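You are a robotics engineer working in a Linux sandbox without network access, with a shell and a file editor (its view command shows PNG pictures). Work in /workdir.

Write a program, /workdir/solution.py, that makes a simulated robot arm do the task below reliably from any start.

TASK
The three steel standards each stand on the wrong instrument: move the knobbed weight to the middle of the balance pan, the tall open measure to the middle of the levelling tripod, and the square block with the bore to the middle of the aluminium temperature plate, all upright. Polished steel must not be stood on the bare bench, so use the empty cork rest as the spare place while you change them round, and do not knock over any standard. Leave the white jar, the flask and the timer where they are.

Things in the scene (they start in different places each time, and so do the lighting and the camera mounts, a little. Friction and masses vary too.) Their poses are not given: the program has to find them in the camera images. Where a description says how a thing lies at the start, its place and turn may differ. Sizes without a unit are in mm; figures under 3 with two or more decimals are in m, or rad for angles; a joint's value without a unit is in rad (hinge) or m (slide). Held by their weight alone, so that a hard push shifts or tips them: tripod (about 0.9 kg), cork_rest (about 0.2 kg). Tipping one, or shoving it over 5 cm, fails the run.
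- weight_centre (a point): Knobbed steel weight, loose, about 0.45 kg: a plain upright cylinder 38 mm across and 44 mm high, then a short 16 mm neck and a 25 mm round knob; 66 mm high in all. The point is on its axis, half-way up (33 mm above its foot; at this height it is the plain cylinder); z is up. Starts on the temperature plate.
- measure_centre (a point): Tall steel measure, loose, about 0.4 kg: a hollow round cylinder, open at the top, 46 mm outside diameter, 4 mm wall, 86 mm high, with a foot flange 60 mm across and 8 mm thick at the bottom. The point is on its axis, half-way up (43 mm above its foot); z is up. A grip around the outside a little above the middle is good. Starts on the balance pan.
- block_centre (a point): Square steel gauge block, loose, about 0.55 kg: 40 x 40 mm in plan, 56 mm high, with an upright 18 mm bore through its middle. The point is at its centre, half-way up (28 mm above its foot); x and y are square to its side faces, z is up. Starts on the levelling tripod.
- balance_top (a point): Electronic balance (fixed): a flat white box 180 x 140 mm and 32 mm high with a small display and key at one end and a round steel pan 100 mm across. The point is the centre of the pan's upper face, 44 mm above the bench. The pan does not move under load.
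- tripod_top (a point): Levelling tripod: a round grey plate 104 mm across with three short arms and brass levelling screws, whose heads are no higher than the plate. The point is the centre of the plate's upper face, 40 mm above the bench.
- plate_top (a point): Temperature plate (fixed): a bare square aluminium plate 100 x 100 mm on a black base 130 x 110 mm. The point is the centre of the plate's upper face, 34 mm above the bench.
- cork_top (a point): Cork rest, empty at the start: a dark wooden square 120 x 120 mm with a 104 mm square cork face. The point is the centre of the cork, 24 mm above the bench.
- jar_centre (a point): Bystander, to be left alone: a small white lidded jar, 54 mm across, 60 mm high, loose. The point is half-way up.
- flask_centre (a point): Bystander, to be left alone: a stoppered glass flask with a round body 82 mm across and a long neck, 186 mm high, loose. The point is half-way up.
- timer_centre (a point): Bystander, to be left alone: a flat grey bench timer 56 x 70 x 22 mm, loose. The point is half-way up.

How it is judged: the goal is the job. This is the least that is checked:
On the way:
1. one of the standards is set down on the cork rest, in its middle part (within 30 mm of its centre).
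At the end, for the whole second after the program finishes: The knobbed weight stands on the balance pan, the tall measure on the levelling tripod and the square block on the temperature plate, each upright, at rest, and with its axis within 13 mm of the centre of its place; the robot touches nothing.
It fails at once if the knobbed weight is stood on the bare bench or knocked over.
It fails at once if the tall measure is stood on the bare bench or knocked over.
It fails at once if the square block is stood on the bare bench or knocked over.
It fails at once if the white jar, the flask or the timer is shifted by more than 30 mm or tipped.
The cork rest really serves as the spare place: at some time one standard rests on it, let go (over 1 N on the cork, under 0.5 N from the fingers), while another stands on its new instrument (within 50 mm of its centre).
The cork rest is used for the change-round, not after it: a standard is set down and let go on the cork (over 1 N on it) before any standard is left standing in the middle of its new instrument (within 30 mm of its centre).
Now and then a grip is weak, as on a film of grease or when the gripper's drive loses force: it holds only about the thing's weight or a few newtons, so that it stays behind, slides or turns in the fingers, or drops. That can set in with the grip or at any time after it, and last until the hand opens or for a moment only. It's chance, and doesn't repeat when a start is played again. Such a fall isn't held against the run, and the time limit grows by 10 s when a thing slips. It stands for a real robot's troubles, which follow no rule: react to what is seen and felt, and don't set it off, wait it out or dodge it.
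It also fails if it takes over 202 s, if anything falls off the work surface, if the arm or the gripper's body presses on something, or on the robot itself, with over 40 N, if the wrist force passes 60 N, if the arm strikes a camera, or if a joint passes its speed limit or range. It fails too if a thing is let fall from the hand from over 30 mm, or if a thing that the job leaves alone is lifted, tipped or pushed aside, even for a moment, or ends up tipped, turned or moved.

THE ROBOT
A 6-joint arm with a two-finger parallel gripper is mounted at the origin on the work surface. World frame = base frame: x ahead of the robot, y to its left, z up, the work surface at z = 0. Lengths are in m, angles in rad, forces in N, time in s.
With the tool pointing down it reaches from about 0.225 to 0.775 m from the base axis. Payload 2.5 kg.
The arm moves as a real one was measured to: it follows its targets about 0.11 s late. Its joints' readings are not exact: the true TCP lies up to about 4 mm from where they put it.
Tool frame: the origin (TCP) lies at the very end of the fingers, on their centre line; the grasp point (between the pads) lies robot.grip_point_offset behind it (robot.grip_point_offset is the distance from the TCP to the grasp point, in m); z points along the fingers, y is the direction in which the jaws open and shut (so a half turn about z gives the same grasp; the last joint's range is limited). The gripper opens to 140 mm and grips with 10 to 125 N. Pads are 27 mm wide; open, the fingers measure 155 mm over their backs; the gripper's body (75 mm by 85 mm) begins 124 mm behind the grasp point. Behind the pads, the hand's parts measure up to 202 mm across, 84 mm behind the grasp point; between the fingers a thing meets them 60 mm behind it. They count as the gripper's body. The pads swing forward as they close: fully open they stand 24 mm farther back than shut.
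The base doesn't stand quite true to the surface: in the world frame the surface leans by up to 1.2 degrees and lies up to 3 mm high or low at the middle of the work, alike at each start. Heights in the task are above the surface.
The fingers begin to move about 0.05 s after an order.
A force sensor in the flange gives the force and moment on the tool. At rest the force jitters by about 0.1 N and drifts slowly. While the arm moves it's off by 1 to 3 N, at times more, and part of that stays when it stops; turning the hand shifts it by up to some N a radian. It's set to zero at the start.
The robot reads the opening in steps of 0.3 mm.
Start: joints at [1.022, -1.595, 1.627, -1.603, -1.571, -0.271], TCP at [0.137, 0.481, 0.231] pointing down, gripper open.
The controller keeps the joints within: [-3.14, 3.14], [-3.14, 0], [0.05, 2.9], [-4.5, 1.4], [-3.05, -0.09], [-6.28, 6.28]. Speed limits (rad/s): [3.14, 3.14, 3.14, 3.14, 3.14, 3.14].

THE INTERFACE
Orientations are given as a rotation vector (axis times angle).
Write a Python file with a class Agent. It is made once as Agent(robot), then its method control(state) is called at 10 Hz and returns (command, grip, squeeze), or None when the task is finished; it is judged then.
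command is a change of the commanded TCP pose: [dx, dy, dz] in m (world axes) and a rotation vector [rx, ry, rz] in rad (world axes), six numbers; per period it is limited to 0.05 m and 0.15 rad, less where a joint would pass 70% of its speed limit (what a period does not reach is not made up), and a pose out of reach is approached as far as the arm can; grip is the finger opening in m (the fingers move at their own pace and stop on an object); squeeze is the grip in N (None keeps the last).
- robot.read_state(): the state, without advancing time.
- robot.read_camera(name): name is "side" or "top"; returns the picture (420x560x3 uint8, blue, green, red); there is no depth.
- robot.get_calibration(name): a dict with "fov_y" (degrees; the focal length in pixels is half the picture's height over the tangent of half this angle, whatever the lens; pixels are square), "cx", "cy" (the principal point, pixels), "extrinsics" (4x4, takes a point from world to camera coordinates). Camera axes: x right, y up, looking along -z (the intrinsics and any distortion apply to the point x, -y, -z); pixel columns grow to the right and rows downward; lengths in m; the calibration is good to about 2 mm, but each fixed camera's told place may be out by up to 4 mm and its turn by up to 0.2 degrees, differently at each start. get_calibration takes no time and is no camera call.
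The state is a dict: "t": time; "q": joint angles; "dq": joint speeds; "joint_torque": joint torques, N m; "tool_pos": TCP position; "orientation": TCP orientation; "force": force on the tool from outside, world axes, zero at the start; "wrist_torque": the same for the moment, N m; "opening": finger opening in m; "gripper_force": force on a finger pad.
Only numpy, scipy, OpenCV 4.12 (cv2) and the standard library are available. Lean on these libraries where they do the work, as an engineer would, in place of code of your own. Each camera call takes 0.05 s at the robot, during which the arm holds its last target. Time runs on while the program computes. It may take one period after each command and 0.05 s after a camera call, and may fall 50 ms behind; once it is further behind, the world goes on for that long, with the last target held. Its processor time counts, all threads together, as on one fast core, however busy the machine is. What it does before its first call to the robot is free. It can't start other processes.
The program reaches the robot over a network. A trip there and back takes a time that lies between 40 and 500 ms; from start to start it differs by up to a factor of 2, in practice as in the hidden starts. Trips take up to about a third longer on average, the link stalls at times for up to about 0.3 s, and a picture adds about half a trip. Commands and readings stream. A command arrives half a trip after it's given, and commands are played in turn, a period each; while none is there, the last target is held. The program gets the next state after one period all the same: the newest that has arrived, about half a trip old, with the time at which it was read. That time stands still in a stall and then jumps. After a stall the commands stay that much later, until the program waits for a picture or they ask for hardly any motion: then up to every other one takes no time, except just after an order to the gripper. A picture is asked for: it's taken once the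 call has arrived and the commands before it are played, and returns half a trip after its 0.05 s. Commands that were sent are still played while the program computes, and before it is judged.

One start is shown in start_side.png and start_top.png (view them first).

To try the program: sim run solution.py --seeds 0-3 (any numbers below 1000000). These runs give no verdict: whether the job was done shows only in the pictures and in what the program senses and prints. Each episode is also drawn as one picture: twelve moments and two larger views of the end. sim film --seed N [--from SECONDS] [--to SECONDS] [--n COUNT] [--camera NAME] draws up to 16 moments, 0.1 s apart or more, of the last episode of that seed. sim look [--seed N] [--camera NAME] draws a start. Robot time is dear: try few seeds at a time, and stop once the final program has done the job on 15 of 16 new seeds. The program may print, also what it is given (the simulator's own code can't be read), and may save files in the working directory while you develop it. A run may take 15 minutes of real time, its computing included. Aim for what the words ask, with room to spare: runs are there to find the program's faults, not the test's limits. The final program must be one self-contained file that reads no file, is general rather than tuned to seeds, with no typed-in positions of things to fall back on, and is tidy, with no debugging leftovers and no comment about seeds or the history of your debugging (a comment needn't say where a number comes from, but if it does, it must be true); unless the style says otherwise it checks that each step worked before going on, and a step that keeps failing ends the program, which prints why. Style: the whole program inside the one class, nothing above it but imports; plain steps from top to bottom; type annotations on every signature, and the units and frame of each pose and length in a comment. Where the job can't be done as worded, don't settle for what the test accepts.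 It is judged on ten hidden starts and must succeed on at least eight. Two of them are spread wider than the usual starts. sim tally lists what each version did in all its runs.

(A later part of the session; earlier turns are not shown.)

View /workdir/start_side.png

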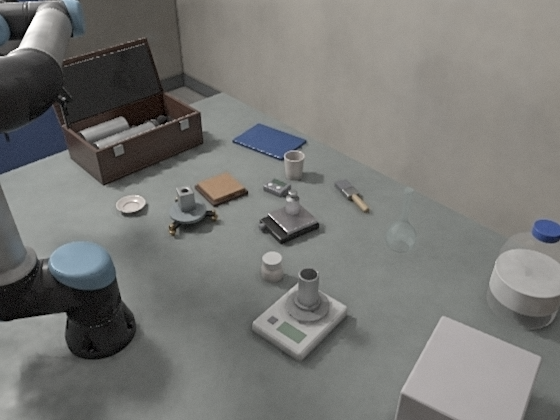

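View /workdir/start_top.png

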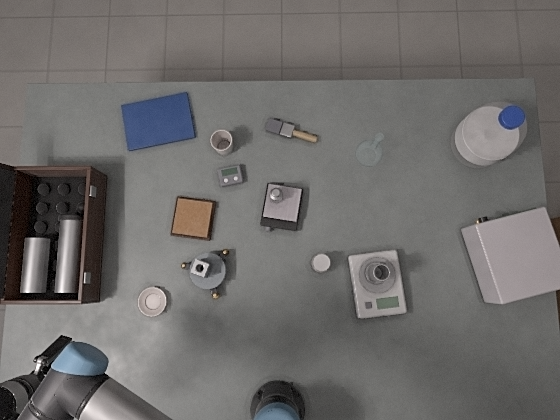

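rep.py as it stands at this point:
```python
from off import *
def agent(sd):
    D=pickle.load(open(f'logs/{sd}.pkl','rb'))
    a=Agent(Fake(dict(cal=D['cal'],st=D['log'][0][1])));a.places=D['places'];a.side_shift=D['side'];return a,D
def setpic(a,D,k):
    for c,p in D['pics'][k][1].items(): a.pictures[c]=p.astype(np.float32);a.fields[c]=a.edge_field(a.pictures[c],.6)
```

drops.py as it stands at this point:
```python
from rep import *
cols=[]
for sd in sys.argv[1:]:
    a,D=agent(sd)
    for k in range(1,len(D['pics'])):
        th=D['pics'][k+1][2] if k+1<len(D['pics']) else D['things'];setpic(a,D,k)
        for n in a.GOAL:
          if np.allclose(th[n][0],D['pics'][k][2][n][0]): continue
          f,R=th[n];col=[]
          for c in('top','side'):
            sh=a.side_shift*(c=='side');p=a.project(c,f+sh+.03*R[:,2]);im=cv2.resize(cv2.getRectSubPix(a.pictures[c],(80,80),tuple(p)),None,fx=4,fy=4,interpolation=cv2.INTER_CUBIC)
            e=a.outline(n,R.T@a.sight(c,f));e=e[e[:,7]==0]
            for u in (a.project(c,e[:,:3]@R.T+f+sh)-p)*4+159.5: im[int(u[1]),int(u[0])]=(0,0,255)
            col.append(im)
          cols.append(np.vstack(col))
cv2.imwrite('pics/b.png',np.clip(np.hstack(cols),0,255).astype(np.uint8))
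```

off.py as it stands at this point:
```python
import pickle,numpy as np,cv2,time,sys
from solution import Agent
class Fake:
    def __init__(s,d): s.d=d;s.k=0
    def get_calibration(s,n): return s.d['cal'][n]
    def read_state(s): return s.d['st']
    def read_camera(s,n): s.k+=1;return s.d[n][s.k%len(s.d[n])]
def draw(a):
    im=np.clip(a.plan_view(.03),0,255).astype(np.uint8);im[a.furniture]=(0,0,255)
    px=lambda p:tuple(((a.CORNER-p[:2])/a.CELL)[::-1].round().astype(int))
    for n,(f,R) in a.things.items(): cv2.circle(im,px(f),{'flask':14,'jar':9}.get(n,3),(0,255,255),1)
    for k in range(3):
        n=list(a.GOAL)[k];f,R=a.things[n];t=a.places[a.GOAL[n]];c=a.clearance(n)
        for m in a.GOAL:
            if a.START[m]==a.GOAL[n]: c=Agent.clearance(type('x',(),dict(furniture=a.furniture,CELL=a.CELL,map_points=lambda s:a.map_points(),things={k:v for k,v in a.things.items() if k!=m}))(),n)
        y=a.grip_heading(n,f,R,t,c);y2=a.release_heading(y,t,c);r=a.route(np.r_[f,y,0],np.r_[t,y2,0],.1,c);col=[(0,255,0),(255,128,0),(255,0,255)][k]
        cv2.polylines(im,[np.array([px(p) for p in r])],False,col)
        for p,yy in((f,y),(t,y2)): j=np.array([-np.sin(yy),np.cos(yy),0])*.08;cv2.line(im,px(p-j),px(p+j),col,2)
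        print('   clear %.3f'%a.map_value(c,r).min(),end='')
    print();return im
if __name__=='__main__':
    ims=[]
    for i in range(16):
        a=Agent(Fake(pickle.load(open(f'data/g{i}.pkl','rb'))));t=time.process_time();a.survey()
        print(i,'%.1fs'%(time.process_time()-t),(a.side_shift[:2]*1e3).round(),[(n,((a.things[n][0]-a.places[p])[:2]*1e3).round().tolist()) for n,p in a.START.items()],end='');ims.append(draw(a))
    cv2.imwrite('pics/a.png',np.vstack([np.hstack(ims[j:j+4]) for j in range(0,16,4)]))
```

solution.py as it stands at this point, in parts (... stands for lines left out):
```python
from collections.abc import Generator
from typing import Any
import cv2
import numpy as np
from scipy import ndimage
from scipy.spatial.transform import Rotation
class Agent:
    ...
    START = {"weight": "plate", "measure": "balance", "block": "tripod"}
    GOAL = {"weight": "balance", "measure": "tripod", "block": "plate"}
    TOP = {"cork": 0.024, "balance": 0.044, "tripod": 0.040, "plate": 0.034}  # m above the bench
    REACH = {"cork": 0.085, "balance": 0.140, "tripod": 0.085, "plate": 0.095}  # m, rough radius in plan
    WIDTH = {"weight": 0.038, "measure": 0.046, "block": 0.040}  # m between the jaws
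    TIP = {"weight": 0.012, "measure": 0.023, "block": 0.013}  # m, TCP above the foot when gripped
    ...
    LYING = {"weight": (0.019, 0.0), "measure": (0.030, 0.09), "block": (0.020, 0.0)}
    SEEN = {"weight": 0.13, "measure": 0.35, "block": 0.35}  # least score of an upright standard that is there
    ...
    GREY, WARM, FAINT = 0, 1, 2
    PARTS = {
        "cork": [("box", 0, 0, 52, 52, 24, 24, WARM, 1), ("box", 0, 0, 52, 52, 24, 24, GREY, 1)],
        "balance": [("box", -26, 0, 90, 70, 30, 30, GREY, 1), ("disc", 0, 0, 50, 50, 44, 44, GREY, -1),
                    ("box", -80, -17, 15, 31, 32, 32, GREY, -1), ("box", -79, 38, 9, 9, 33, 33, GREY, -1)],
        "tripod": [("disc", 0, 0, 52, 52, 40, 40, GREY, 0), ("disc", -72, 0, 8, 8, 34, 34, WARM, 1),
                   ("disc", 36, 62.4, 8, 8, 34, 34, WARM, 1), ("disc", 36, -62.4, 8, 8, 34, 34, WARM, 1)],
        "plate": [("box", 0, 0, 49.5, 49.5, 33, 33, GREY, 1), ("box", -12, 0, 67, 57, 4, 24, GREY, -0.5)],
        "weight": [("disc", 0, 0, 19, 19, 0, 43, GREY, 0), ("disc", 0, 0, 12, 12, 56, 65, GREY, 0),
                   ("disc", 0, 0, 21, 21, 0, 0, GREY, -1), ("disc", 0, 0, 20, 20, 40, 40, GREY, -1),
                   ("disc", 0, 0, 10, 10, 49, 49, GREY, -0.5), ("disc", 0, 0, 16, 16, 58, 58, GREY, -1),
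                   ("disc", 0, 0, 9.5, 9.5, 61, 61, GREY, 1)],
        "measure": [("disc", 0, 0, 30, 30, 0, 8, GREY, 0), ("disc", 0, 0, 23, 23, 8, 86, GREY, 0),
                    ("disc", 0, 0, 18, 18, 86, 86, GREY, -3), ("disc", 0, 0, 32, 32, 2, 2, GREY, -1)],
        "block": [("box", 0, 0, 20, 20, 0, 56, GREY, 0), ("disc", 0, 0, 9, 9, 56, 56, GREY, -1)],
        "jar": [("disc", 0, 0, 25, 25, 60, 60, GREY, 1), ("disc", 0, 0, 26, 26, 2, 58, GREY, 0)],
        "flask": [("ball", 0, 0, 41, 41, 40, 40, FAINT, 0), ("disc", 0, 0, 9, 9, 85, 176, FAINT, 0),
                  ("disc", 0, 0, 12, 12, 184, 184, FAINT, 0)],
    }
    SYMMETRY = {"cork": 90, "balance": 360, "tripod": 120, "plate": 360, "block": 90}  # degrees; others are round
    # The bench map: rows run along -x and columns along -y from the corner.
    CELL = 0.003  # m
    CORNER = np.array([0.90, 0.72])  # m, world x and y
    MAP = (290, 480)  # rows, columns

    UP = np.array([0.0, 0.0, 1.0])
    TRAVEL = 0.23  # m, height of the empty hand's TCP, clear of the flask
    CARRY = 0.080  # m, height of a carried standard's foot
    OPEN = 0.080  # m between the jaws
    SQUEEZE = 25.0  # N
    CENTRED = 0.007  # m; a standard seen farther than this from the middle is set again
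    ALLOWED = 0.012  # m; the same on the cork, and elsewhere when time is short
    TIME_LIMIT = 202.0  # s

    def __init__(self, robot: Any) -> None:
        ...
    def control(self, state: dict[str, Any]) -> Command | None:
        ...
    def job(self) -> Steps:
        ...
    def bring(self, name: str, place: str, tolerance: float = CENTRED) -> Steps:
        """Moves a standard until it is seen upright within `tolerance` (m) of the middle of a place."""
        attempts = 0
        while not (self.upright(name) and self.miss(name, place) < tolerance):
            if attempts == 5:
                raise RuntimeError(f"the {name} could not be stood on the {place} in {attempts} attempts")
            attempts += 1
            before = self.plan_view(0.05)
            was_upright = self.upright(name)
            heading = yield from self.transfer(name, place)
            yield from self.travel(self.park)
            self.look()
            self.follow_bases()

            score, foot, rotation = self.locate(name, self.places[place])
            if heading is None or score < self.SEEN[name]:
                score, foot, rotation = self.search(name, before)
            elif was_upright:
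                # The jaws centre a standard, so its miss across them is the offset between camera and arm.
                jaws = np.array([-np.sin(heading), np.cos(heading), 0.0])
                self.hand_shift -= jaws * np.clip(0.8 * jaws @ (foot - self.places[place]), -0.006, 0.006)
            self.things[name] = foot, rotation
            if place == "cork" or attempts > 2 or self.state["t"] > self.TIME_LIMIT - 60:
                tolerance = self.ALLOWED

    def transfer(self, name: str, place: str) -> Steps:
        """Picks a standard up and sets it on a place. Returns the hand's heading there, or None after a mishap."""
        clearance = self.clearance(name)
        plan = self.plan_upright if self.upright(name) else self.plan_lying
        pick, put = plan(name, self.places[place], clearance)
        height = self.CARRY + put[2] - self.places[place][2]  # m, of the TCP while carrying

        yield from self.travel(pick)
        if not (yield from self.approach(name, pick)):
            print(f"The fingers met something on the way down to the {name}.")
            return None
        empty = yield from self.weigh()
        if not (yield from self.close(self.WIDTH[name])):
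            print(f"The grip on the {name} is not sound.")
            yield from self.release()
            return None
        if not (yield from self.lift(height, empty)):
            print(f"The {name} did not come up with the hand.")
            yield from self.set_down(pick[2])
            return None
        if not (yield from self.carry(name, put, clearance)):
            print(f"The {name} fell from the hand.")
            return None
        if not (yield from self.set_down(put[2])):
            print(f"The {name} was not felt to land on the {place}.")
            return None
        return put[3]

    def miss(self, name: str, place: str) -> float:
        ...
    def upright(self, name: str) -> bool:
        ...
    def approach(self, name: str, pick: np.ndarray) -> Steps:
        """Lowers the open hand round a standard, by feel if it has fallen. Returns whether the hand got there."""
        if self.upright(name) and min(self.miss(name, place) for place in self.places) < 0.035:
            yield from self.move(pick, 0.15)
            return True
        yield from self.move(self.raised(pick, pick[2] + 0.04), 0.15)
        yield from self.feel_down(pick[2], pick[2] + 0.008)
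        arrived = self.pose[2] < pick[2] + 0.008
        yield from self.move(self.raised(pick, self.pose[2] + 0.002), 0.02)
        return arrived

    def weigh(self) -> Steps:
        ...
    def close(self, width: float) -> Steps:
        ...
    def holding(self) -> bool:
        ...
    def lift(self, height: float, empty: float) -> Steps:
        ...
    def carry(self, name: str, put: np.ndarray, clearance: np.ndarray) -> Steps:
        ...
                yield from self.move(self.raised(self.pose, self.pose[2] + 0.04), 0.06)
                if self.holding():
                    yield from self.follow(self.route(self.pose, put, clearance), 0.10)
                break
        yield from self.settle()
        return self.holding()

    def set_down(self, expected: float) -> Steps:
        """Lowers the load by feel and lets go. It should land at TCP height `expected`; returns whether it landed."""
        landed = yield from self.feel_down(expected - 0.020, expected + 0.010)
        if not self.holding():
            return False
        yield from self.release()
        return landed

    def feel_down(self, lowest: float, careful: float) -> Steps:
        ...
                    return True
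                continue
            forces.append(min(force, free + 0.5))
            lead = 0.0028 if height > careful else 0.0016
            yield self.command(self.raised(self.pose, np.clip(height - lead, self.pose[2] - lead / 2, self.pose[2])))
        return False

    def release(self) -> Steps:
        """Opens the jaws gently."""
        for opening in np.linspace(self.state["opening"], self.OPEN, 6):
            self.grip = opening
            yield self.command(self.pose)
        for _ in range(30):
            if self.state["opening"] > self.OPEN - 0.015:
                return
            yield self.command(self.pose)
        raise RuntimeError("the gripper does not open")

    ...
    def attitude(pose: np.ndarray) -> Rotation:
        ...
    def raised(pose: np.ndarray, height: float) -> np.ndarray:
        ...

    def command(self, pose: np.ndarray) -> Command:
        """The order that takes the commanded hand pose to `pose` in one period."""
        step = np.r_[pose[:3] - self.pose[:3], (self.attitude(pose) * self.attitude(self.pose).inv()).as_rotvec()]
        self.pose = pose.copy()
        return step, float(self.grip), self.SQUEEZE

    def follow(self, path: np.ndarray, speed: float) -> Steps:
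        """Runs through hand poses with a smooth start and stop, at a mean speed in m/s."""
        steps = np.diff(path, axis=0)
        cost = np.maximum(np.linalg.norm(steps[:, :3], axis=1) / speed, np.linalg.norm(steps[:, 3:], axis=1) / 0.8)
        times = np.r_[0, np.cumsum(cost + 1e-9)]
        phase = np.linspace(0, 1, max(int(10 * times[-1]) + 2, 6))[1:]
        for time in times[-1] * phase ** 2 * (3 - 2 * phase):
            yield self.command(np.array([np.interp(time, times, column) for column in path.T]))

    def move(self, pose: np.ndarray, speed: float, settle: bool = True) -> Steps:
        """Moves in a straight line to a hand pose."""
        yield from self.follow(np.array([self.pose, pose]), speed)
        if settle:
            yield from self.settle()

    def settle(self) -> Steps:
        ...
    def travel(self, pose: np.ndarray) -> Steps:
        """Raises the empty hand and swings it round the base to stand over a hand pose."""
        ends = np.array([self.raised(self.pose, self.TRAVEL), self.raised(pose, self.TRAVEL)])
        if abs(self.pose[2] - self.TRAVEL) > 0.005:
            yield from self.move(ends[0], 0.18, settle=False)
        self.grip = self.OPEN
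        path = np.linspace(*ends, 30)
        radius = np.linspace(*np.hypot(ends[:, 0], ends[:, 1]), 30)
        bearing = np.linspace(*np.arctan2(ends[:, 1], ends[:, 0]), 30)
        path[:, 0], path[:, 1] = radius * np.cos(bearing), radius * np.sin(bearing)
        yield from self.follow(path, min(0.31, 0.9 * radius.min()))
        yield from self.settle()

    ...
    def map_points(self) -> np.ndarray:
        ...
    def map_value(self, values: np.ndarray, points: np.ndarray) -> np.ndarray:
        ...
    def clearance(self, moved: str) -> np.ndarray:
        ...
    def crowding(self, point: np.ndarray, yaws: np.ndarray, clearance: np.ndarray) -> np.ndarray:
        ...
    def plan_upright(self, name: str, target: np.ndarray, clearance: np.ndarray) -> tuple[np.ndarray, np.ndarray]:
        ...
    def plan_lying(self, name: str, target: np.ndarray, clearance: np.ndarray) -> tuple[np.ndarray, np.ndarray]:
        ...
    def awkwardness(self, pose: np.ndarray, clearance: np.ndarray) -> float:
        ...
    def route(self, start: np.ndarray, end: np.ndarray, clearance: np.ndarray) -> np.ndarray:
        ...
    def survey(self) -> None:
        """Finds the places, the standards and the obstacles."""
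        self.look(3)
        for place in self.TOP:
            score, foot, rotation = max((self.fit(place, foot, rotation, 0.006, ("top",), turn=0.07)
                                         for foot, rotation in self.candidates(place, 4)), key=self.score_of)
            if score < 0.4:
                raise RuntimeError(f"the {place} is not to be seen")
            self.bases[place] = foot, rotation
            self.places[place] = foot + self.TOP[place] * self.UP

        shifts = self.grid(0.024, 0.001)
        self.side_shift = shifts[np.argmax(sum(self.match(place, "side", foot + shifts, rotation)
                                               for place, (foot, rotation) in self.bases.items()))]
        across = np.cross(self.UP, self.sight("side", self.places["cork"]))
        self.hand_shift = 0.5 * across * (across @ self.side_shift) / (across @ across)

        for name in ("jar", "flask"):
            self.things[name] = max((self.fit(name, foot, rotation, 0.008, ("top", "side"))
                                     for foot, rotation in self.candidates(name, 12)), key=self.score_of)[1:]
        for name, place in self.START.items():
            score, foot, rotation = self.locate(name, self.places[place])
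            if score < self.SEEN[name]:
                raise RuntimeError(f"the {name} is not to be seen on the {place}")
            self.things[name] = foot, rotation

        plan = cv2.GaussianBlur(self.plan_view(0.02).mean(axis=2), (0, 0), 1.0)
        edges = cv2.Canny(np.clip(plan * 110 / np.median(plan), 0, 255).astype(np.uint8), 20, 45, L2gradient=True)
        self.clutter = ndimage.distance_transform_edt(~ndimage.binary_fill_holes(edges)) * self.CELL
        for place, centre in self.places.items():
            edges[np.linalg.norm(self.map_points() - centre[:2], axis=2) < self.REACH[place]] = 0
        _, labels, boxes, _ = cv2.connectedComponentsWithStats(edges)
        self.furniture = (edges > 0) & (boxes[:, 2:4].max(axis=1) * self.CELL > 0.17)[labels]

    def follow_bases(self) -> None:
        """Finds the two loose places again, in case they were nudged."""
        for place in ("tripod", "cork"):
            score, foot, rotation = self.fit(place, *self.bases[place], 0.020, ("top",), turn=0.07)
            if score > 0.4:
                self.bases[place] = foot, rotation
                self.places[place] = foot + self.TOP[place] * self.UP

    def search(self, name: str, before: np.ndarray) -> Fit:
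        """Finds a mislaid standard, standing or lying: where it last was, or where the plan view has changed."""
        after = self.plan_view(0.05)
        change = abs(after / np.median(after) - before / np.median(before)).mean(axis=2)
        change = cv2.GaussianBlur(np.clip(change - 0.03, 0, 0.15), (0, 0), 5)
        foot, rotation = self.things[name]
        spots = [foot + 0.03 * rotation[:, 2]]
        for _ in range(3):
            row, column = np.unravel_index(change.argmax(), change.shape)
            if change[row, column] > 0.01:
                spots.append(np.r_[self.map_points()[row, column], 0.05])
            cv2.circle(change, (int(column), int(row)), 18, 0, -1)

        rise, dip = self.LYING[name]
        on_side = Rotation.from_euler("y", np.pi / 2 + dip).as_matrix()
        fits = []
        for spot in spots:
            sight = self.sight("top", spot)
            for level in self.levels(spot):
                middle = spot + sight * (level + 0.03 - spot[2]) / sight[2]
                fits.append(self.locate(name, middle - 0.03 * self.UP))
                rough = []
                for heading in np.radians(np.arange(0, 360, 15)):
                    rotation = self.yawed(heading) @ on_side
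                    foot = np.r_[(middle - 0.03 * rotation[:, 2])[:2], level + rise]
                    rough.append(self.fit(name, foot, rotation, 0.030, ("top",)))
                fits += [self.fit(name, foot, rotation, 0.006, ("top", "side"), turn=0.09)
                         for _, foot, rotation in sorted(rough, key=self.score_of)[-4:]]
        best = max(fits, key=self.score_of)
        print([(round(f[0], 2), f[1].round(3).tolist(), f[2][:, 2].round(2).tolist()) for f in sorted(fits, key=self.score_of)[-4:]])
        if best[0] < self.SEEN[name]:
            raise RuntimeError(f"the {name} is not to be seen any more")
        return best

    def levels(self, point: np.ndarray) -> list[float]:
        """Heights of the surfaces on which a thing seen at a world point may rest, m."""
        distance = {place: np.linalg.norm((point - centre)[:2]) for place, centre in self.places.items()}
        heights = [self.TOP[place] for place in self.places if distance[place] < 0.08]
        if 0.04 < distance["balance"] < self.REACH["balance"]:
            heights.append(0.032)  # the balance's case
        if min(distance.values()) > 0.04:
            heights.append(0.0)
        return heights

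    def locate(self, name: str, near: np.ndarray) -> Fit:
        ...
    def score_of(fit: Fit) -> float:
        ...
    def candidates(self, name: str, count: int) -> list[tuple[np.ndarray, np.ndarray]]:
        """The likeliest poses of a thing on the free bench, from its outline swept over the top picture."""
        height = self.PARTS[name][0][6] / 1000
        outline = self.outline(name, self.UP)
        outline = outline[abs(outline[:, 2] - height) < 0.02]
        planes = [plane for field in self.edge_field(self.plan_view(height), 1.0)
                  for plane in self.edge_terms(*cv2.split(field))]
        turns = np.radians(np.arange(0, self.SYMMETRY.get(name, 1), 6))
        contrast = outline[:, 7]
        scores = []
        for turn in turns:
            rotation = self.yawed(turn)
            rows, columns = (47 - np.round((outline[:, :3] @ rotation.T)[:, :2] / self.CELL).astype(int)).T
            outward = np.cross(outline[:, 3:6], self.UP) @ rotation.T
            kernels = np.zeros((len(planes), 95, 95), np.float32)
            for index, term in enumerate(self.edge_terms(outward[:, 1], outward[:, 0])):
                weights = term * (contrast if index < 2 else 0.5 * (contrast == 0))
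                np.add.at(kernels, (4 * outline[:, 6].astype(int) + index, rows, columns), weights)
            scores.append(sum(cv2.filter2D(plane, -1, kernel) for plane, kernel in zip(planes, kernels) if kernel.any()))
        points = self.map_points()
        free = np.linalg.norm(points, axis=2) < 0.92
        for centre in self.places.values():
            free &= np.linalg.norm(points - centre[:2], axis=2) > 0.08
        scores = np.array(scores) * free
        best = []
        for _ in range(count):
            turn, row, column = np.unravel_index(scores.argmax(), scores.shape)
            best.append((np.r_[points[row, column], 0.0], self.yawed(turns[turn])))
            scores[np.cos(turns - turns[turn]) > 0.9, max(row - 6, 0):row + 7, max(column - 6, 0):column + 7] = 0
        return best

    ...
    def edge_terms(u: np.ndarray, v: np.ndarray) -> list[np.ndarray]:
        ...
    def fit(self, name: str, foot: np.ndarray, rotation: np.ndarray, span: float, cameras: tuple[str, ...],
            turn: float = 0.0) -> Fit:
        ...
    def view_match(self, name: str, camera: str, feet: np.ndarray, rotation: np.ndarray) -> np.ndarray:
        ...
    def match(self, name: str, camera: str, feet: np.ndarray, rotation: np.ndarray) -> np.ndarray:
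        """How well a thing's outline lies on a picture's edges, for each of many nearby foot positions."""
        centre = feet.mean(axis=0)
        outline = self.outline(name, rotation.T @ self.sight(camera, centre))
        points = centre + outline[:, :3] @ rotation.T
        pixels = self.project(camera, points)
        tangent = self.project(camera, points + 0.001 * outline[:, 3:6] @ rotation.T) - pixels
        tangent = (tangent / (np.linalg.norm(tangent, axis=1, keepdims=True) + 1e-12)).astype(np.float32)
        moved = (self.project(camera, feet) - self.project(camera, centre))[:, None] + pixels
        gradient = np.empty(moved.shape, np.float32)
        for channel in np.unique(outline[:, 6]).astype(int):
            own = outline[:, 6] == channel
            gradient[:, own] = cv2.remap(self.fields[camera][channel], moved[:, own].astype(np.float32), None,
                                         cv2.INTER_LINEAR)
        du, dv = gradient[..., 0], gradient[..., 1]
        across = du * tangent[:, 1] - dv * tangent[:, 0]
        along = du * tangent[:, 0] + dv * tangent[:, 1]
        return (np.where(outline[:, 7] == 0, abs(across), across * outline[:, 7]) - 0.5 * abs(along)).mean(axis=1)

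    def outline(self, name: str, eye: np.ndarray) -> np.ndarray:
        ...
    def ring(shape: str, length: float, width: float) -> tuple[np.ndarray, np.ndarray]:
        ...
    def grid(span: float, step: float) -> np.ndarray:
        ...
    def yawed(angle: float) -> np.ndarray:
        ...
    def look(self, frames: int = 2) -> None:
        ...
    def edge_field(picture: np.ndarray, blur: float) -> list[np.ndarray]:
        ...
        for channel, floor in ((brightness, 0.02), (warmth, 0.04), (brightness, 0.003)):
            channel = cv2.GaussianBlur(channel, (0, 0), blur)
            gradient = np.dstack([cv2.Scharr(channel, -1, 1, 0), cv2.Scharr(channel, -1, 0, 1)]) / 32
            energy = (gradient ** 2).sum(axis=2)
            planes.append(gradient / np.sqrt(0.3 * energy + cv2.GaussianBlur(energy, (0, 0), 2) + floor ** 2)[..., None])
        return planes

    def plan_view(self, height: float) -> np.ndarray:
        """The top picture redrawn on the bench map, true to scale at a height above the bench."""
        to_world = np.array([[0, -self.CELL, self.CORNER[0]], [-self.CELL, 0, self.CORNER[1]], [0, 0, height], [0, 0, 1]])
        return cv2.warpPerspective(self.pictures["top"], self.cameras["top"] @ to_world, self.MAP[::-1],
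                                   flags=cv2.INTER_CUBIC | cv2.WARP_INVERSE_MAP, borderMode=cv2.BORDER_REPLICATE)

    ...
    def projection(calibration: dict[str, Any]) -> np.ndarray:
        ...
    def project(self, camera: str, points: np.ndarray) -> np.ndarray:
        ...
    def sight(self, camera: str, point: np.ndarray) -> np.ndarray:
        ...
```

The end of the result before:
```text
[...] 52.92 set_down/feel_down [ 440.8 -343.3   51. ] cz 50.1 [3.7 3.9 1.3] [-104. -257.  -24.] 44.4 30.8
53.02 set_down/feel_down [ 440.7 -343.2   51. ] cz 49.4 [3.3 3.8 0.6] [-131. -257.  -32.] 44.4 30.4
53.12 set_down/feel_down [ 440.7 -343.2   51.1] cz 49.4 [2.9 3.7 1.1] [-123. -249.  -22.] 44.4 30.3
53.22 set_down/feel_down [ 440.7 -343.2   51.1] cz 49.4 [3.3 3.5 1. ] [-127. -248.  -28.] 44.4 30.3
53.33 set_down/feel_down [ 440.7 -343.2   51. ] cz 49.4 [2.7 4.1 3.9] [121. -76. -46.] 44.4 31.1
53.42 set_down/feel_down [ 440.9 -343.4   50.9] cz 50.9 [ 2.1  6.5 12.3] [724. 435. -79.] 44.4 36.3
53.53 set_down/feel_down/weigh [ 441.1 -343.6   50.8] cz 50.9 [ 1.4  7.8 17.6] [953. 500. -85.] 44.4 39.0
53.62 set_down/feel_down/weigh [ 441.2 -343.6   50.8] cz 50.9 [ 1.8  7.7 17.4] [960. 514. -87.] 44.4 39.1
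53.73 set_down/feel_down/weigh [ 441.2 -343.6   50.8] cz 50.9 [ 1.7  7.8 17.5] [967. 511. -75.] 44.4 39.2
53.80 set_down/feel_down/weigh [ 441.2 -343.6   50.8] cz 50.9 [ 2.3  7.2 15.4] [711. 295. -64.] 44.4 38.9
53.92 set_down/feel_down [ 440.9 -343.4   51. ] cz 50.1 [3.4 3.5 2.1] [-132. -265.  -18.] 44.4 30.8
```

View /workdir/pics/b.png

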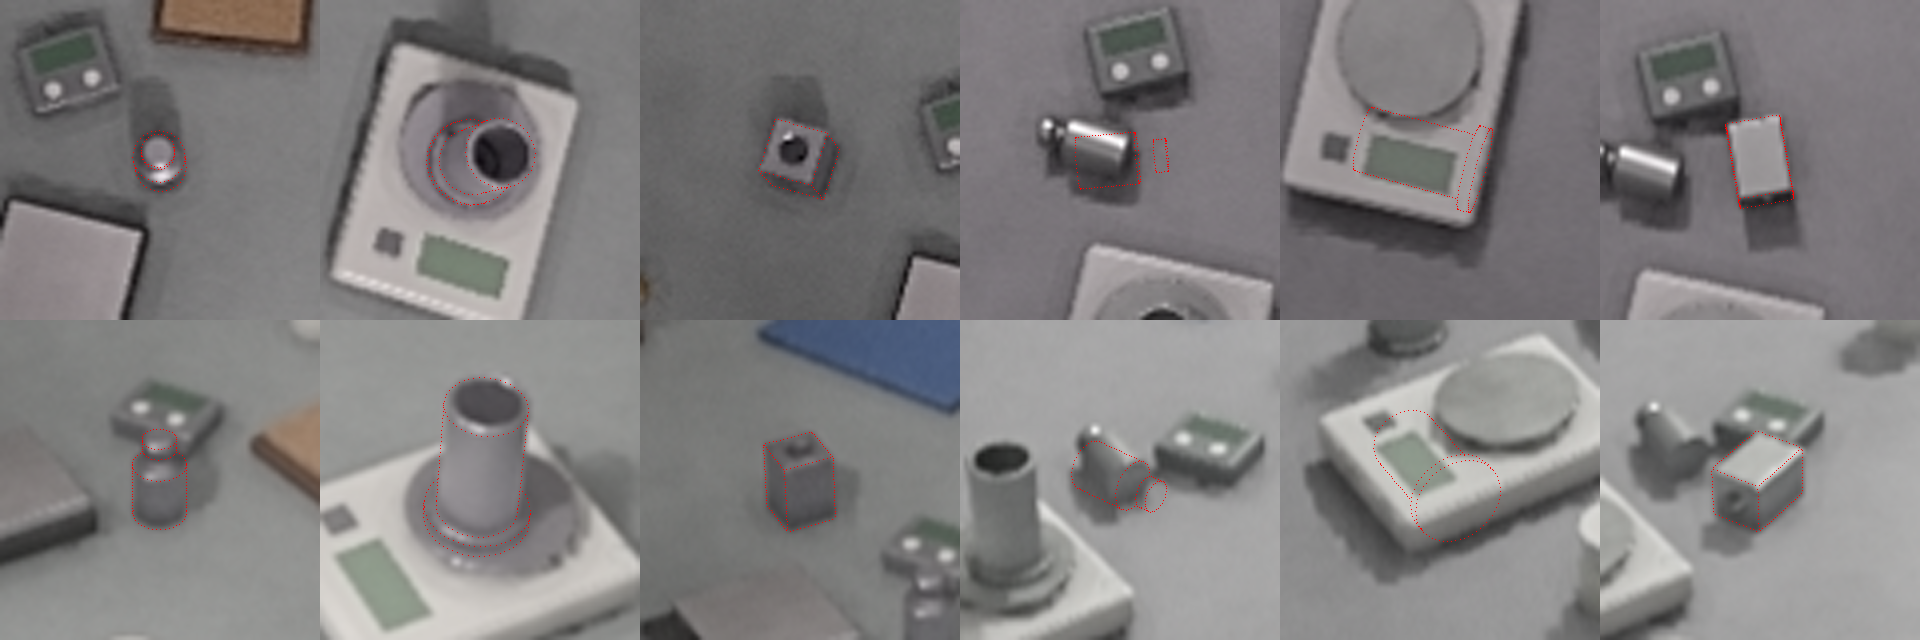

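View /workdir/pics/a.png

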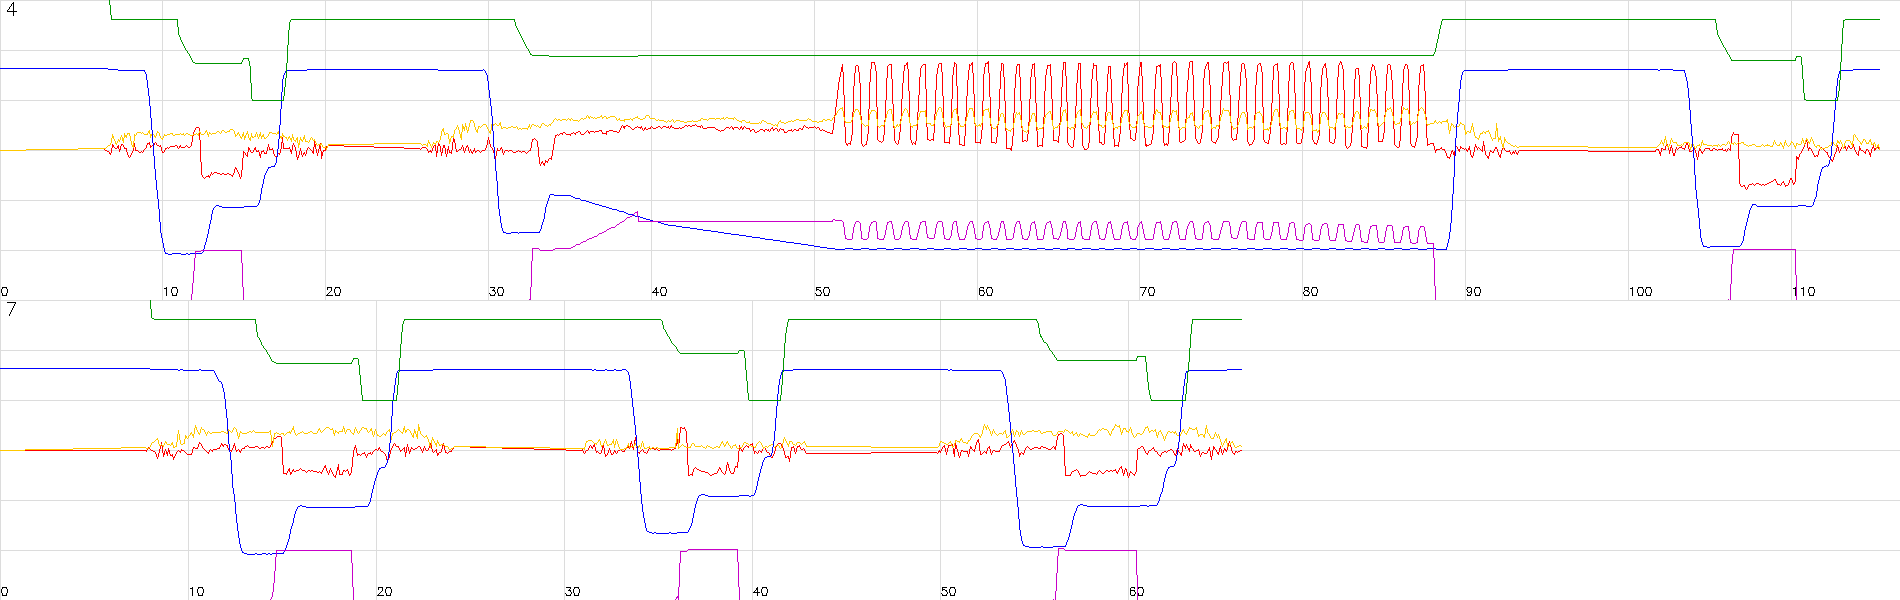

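```bash
cd /workdir; cat > ed.py <<'E'
s=open('solution.py').read()
def rep(a,b,n=1):
    global s
    assert s.count(a)==n,(a,s.count(a))
    s=s.replace(a,b)
def sect(a,b,new):
    global s
    i=s.index(a);j=s.index(b,i);s=s[:i]+new+s[j:]
def save(): open('solution.py','w').write(s)
E
python3 - <<'E'
from ed import *
sect("    def set_down(","    def release(",'''    def set_down(self, expected: float, empty: float) -> Steps:
        """Lowers the load by feel and lets go. Returns whether it was felt to land.

        It should land at TCP height `expected`; `empty` is the upward force on the bare hand.
        """
        landed = yield from self.feel_down(expected - 0.020, expected + 0.010, empty - 2.0)
        if not self.holding():
            return False
        yield from self.release()
        return landed

    def feel_down(self, lowest: float, careful: float, ceiling: float = np.inf) -> Steps:
        """Lowers the TCP until something bears on the hand, at most to `lowest`. Returns whether something does.

        The command stays only a little ahead of the arm, less below the height `careful`, which bounds the
        force of the touch however late the readings are. In free air the upward force is at most `ceiling`.
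        """
        forces = [(yield from self.weigh())] * 5
        while self.pose[2] > lowest and self.holding():
            height, force = self.state["tool_pos"][2], self.state["force"][2]
            free = min(np.median(forces[-15:]), ceiling)
            if force > free + 4.0:
                if (yield from self.weigh()) > free + 3.0:  # a jolt or a short slide does not last
                    yield self.command(self.raised(self.pose, height))
                    return True
                continue
            forces.append(min(force, free + 0.5))
            lead = 0.0026 if height > careful else 0.0016
            yield self.command(self.raised(self.pose, np.clip(height - lead, self.pose[2] - lead / 2, self.pose[2])))
        return False

''')
rep("self.set_down(pick[2])","self.set_down(pick[2], empty)")
rep("        if not (yield from self.set_down(put[2])):","        # Tilting the hand shifts the force reading, so the bare hand's force holds only at the same pitch.\n        if not (yield from self.set_down(put[2], empty if put[4] == pick[4] else np.inf)):")
rep("CARRY = 0.080","CARRY = 0.075")
sect("    def follow(","    def move(",'''    def follow(self, path: np.ndarray, speed: float) -> Steps:
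        """Runs through hand poses at up to `speed` (m/s) and 1 rad/s, with a smooth start and stop."""
        steps = np.diff(path, axis=0)
        durations = np.maximum(np.linalg.norm(steps[:, :3], axis=1) / speed, np.linalg.norm(steps[:, 3:], axis=1))
        times = np.r_[0, np.cumsum(durations + 1e-9)]
        paces = np.convolve(np.ones(int(10 * times[-1]) + 1), [1, 2, 3, 3, 2, 1])
        for time in times[-1] * np.cumsum(paces) / paces.sum():
            yield self.command(np.array([np.interp(time, times, column) for column in path.T]))

''')
rep("self.move(pick, 0.15)","self.move(pick, 0.18)");rep("pick[2] + 0.04), 0.15)","pick[2] + 0.04), 0.18)");rep("0.18, settle=False","0.22, settle=False");rep("min(0.31, 0.9 * radius.min())","min(0.40, 1.1 * radius.min())")
rep("before = self.plan_view(0.05)\n            was","before = dict(self.pictures)\n            was")
sect("    def search(","    def levels(",'''    def search(self, name: str, before: dict[str, np.ndarray]) -> Fit:
        """Finds a mislaid standard, standing or lying, where the pictures differ from those taken `before`."""
        change = {}
        for camera, picture in self.pictures.items():
            difference = picture / np.median(picture) - before[camera] / np.median(before[camera])
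            change[camera] = np.clip(abs(cv2.blur(difference, (3, 3))).mean(axis=2) / 0.04 - 0.6, 0, 1)
        density = cv2.GaussianBlur(self.plan_view(change["top"], 0.05), (0, 0), 5)
        density[np.linalg.norm(self.map_points() - self.park[:2], axis=2) < 0.12] = 0
        spots = []
        while density.max() > 0.2 and len(spots) < 3:
            row, column = np.unravel_index(density.argmax(), density.shape)
            spots.append(np.r_[self.map_points()[row, column], 0.05])
            cv2.circle(density, (int(column), int(row)), 20, 0, -1)

        unmoved = self.fit(name, *self.things[name], 0.012, ("top", "side"), turn=0.09)
        whole = self.fields
        self.fields = {camera: [field * cv2.dilate(change[camera], np.ones((5, 5)))[..., None] for field in fields]
                       for camera, fields in whole.items()}
        fits = [fit for spot in spots for level in self.levels(spot) for fit in self.resting_fits(name, spot, level)]
        self.fields = whole
        best = max([unmoved, *fits], key=self.score_of)
        print(len(spots), round(unmoved[0], 2), [(round(f[0], 2), f[1].round(3).tolist(), f[2][:, 2].round(2).tolist()) for f in sorted(fits, key=self.score_of)[-4:]])
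        if best[0] < self.SEEN[name]:
            raise RuntimeError(f"the {name} is not to be seen any more")
        return best

    def resting_fits(self, name: str, spot: np.ndarray, level: float) -> list[Fit]:
        """Fits of a standard, upright and on its side, on a surface at height `level` near the sight line to `spot`."""
        sight = self.sight("top", spot)
        middle = spot + sight * (level + 0.03 - spot[2]) / sight[2]
        rise, dip = self.LYING[name]
        rough = []
        for heading in np.radians(np.arange(0, 360, 12)):
            rotation = Rotation.from_euler("yz", [np.pi / 2 + dip, heading]).as_matrix()
            foot = np.r_[(middle - 0.03 * rotation[:, 2])[:2], level + rise]
            rough.append(self.fit(name, foot, rotation, 0.036, ("top",)))
        return [self.locate(name, middle - 0.03 * self.UP),
                *(self.fit(name, foot, rotation, 0.008, ("top", "side"), turn=0.08)
                  for _, foot, rotation in sorted(rough, key=self.score_of)[-6:])]

''')
rep("def plan_view(self, height: float)","def plan_view(self, picture: np.ndarray, height: float)")
rep('"""The top picture redrawn','"""A picture from the top camera redrawn')
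rep('cv2.warpPerspective(self.pictures["top"],','cv2.warpPerspective(picture,')
rep("self.plan_view(height)",'self.plan_view(self.pictures["top"], height)');rep("self.plan_view(0.02)",'self.plan_view(self.pictures["top"], 0.02)')
rep('''        points = centre + outline[:, :3]''','''        if rotation[2, 2] < 0.9:  # the contrasts hold only for a thing that stands upright
            outline = outline[outline[:, 7] == 0]
        points = centre + outline[:, :3]''')
save()
E
sed -i 's/a.plan_view(.03)/a.plan_view(a.pictures["top"],.03)/' off.py; sed -i 's/s.plan_view(.05)/dict(s.pictures)/' inj.txt
cp logs/4.pkl logs/d4.pkl; cp logs/7.pkl logs/d7.pkl
cat > drops2.py <<'E'
from rep import *
cols=[]
for sd in sys.argv[1:]:
    a,D=agent(sd);a.things=dict(D['pics'][1][2])
    for k,n in zip((1,2,3),('weight','measure','block')):
          setpic(a,D,k-1);b=dict(a.pictures);setpic(a,D,k);t=time.process_time()
          try: _,f,R=a.search(n,b)
          except RuntimeError as e: print(e);continue
          print(n,time.process_time()-t);col=[]
          for c in('top','side'):
            sh=a.side_shift*(c=='side');p=a.project(c,f+sh+.03*R[:,2]);im=cv2.resize(cv2.getRectSubPix(a.pictures[c],(80,80),tuple(p)),None,fx=4,fy=4,interpolation=cv2.INTER_CUBIC)
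            e=a.outline(n,R.T@a.sight(c,f));e=e[e[:,7]==0]
            for u in (a.project(c,e[:,:3]@R.T+f+sh)-p)*4+159.5: im[int(u[1]),int(u[0])]=(0,0,255)
            col.append(im)
          cols.append(np.vstack(col))
im=np.hstack(cols);z=np.hstack([a.pictures['top'],a.pictures['side']]);z=np.pad(z,((0,0),(0,max(0,im.shape[1]-1120)),(0,0)))[:,:im.shape[1]]
cv2.imwrite('pics/b.png',np.clip(np.vstack([im,z]),0,255).astype(np.uint8))
E
python3 drops2.py d4 d7
```

View /workdir/pics/b.png

```text
3 0.03 [(0.34, [0.613, 0.035, 0.019], [-0.99, -0.11, 0.0]), (0.36, [0.604, 0.036, 0.019], [-0.97, -0.23, 0.0]), (0.4, [0.553, 0.028, 0.019], [0.99, 0.11, 0.0]), (0.4, [0.553, 0.027, 0.019], [0.99, 0.1, 0.0])]
weight 5.9484353940000005
3 0.75 [(0.37, [0.405, -0.345, 0.074], [0.85, 0.52, -0.09]), (0.49, [0.43, -0.338, 0.032], [0.0, 0.0, 1.0]), (0.71, [0.432, -0.336, 0.044], [0.0, 0.0, 1.0]), (0.75, [0.431, -0.337, 0.044], [0.0, 0.0, 1.0])]
measure 13.937743201
3 0.13 [(0.48, [0.621, 0.256, 0.02], [-0.4, -0.91, 0.0]), (0.48, [0.621, 0.257, 0.02], [-0.38, -0.92, 0.0]), (0.72, [0.604, 0.224, 0.0], [0.0, 0.0, 1.0]), (0.72, [0.604, 0.224, 0.0], [0.0, 0.0, 1.0])]
block 12.845714799000003
3 0.04 [(0.39, [0.568, 0.156, 0.019], [-0.45, -0.89, 0.0]), (0.39, [0.566, 0.096, 0.019], [0.0, 1.0, 0.0]), (0.42, [0.564, 0.107, 0.019], [0.18, 0.98, 0.0]), (0.42, [0.562, 0.108, 0.019], [0.26, 0.97, 0.0])]
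weight 5.836043436000004
3 0.14 [(0.29, [0.44, 0.217, 0.03], [-0.99, 0.08, -0.09]), (0.29, [0.357, 0.049, 0.074], [0.99, -0.05, -0.09]), (0.32, [0.383, 0.213, 0.0], [0.0, 0.0, 1.0]), (0.78, [0.453, 0.23, 0.0], [0.0, 0.0, 1.0])]
measure 7.332073147000003
3 0.08 [(0.47, [0.579, 0.04, 0.02], [-0.99, -0.11, 0.0]), (0.48, [0.58, 0.008, 0.02], [-0.18, 0.98, 0.0]), (0.8, [0.609, 0.052, 0.02], [-0.98, -0.21, 0.0]), (0.82, [0.555, 0.041, 0.02], [0.98, 0.18, 0.0])]
block 12.597392854999995
```

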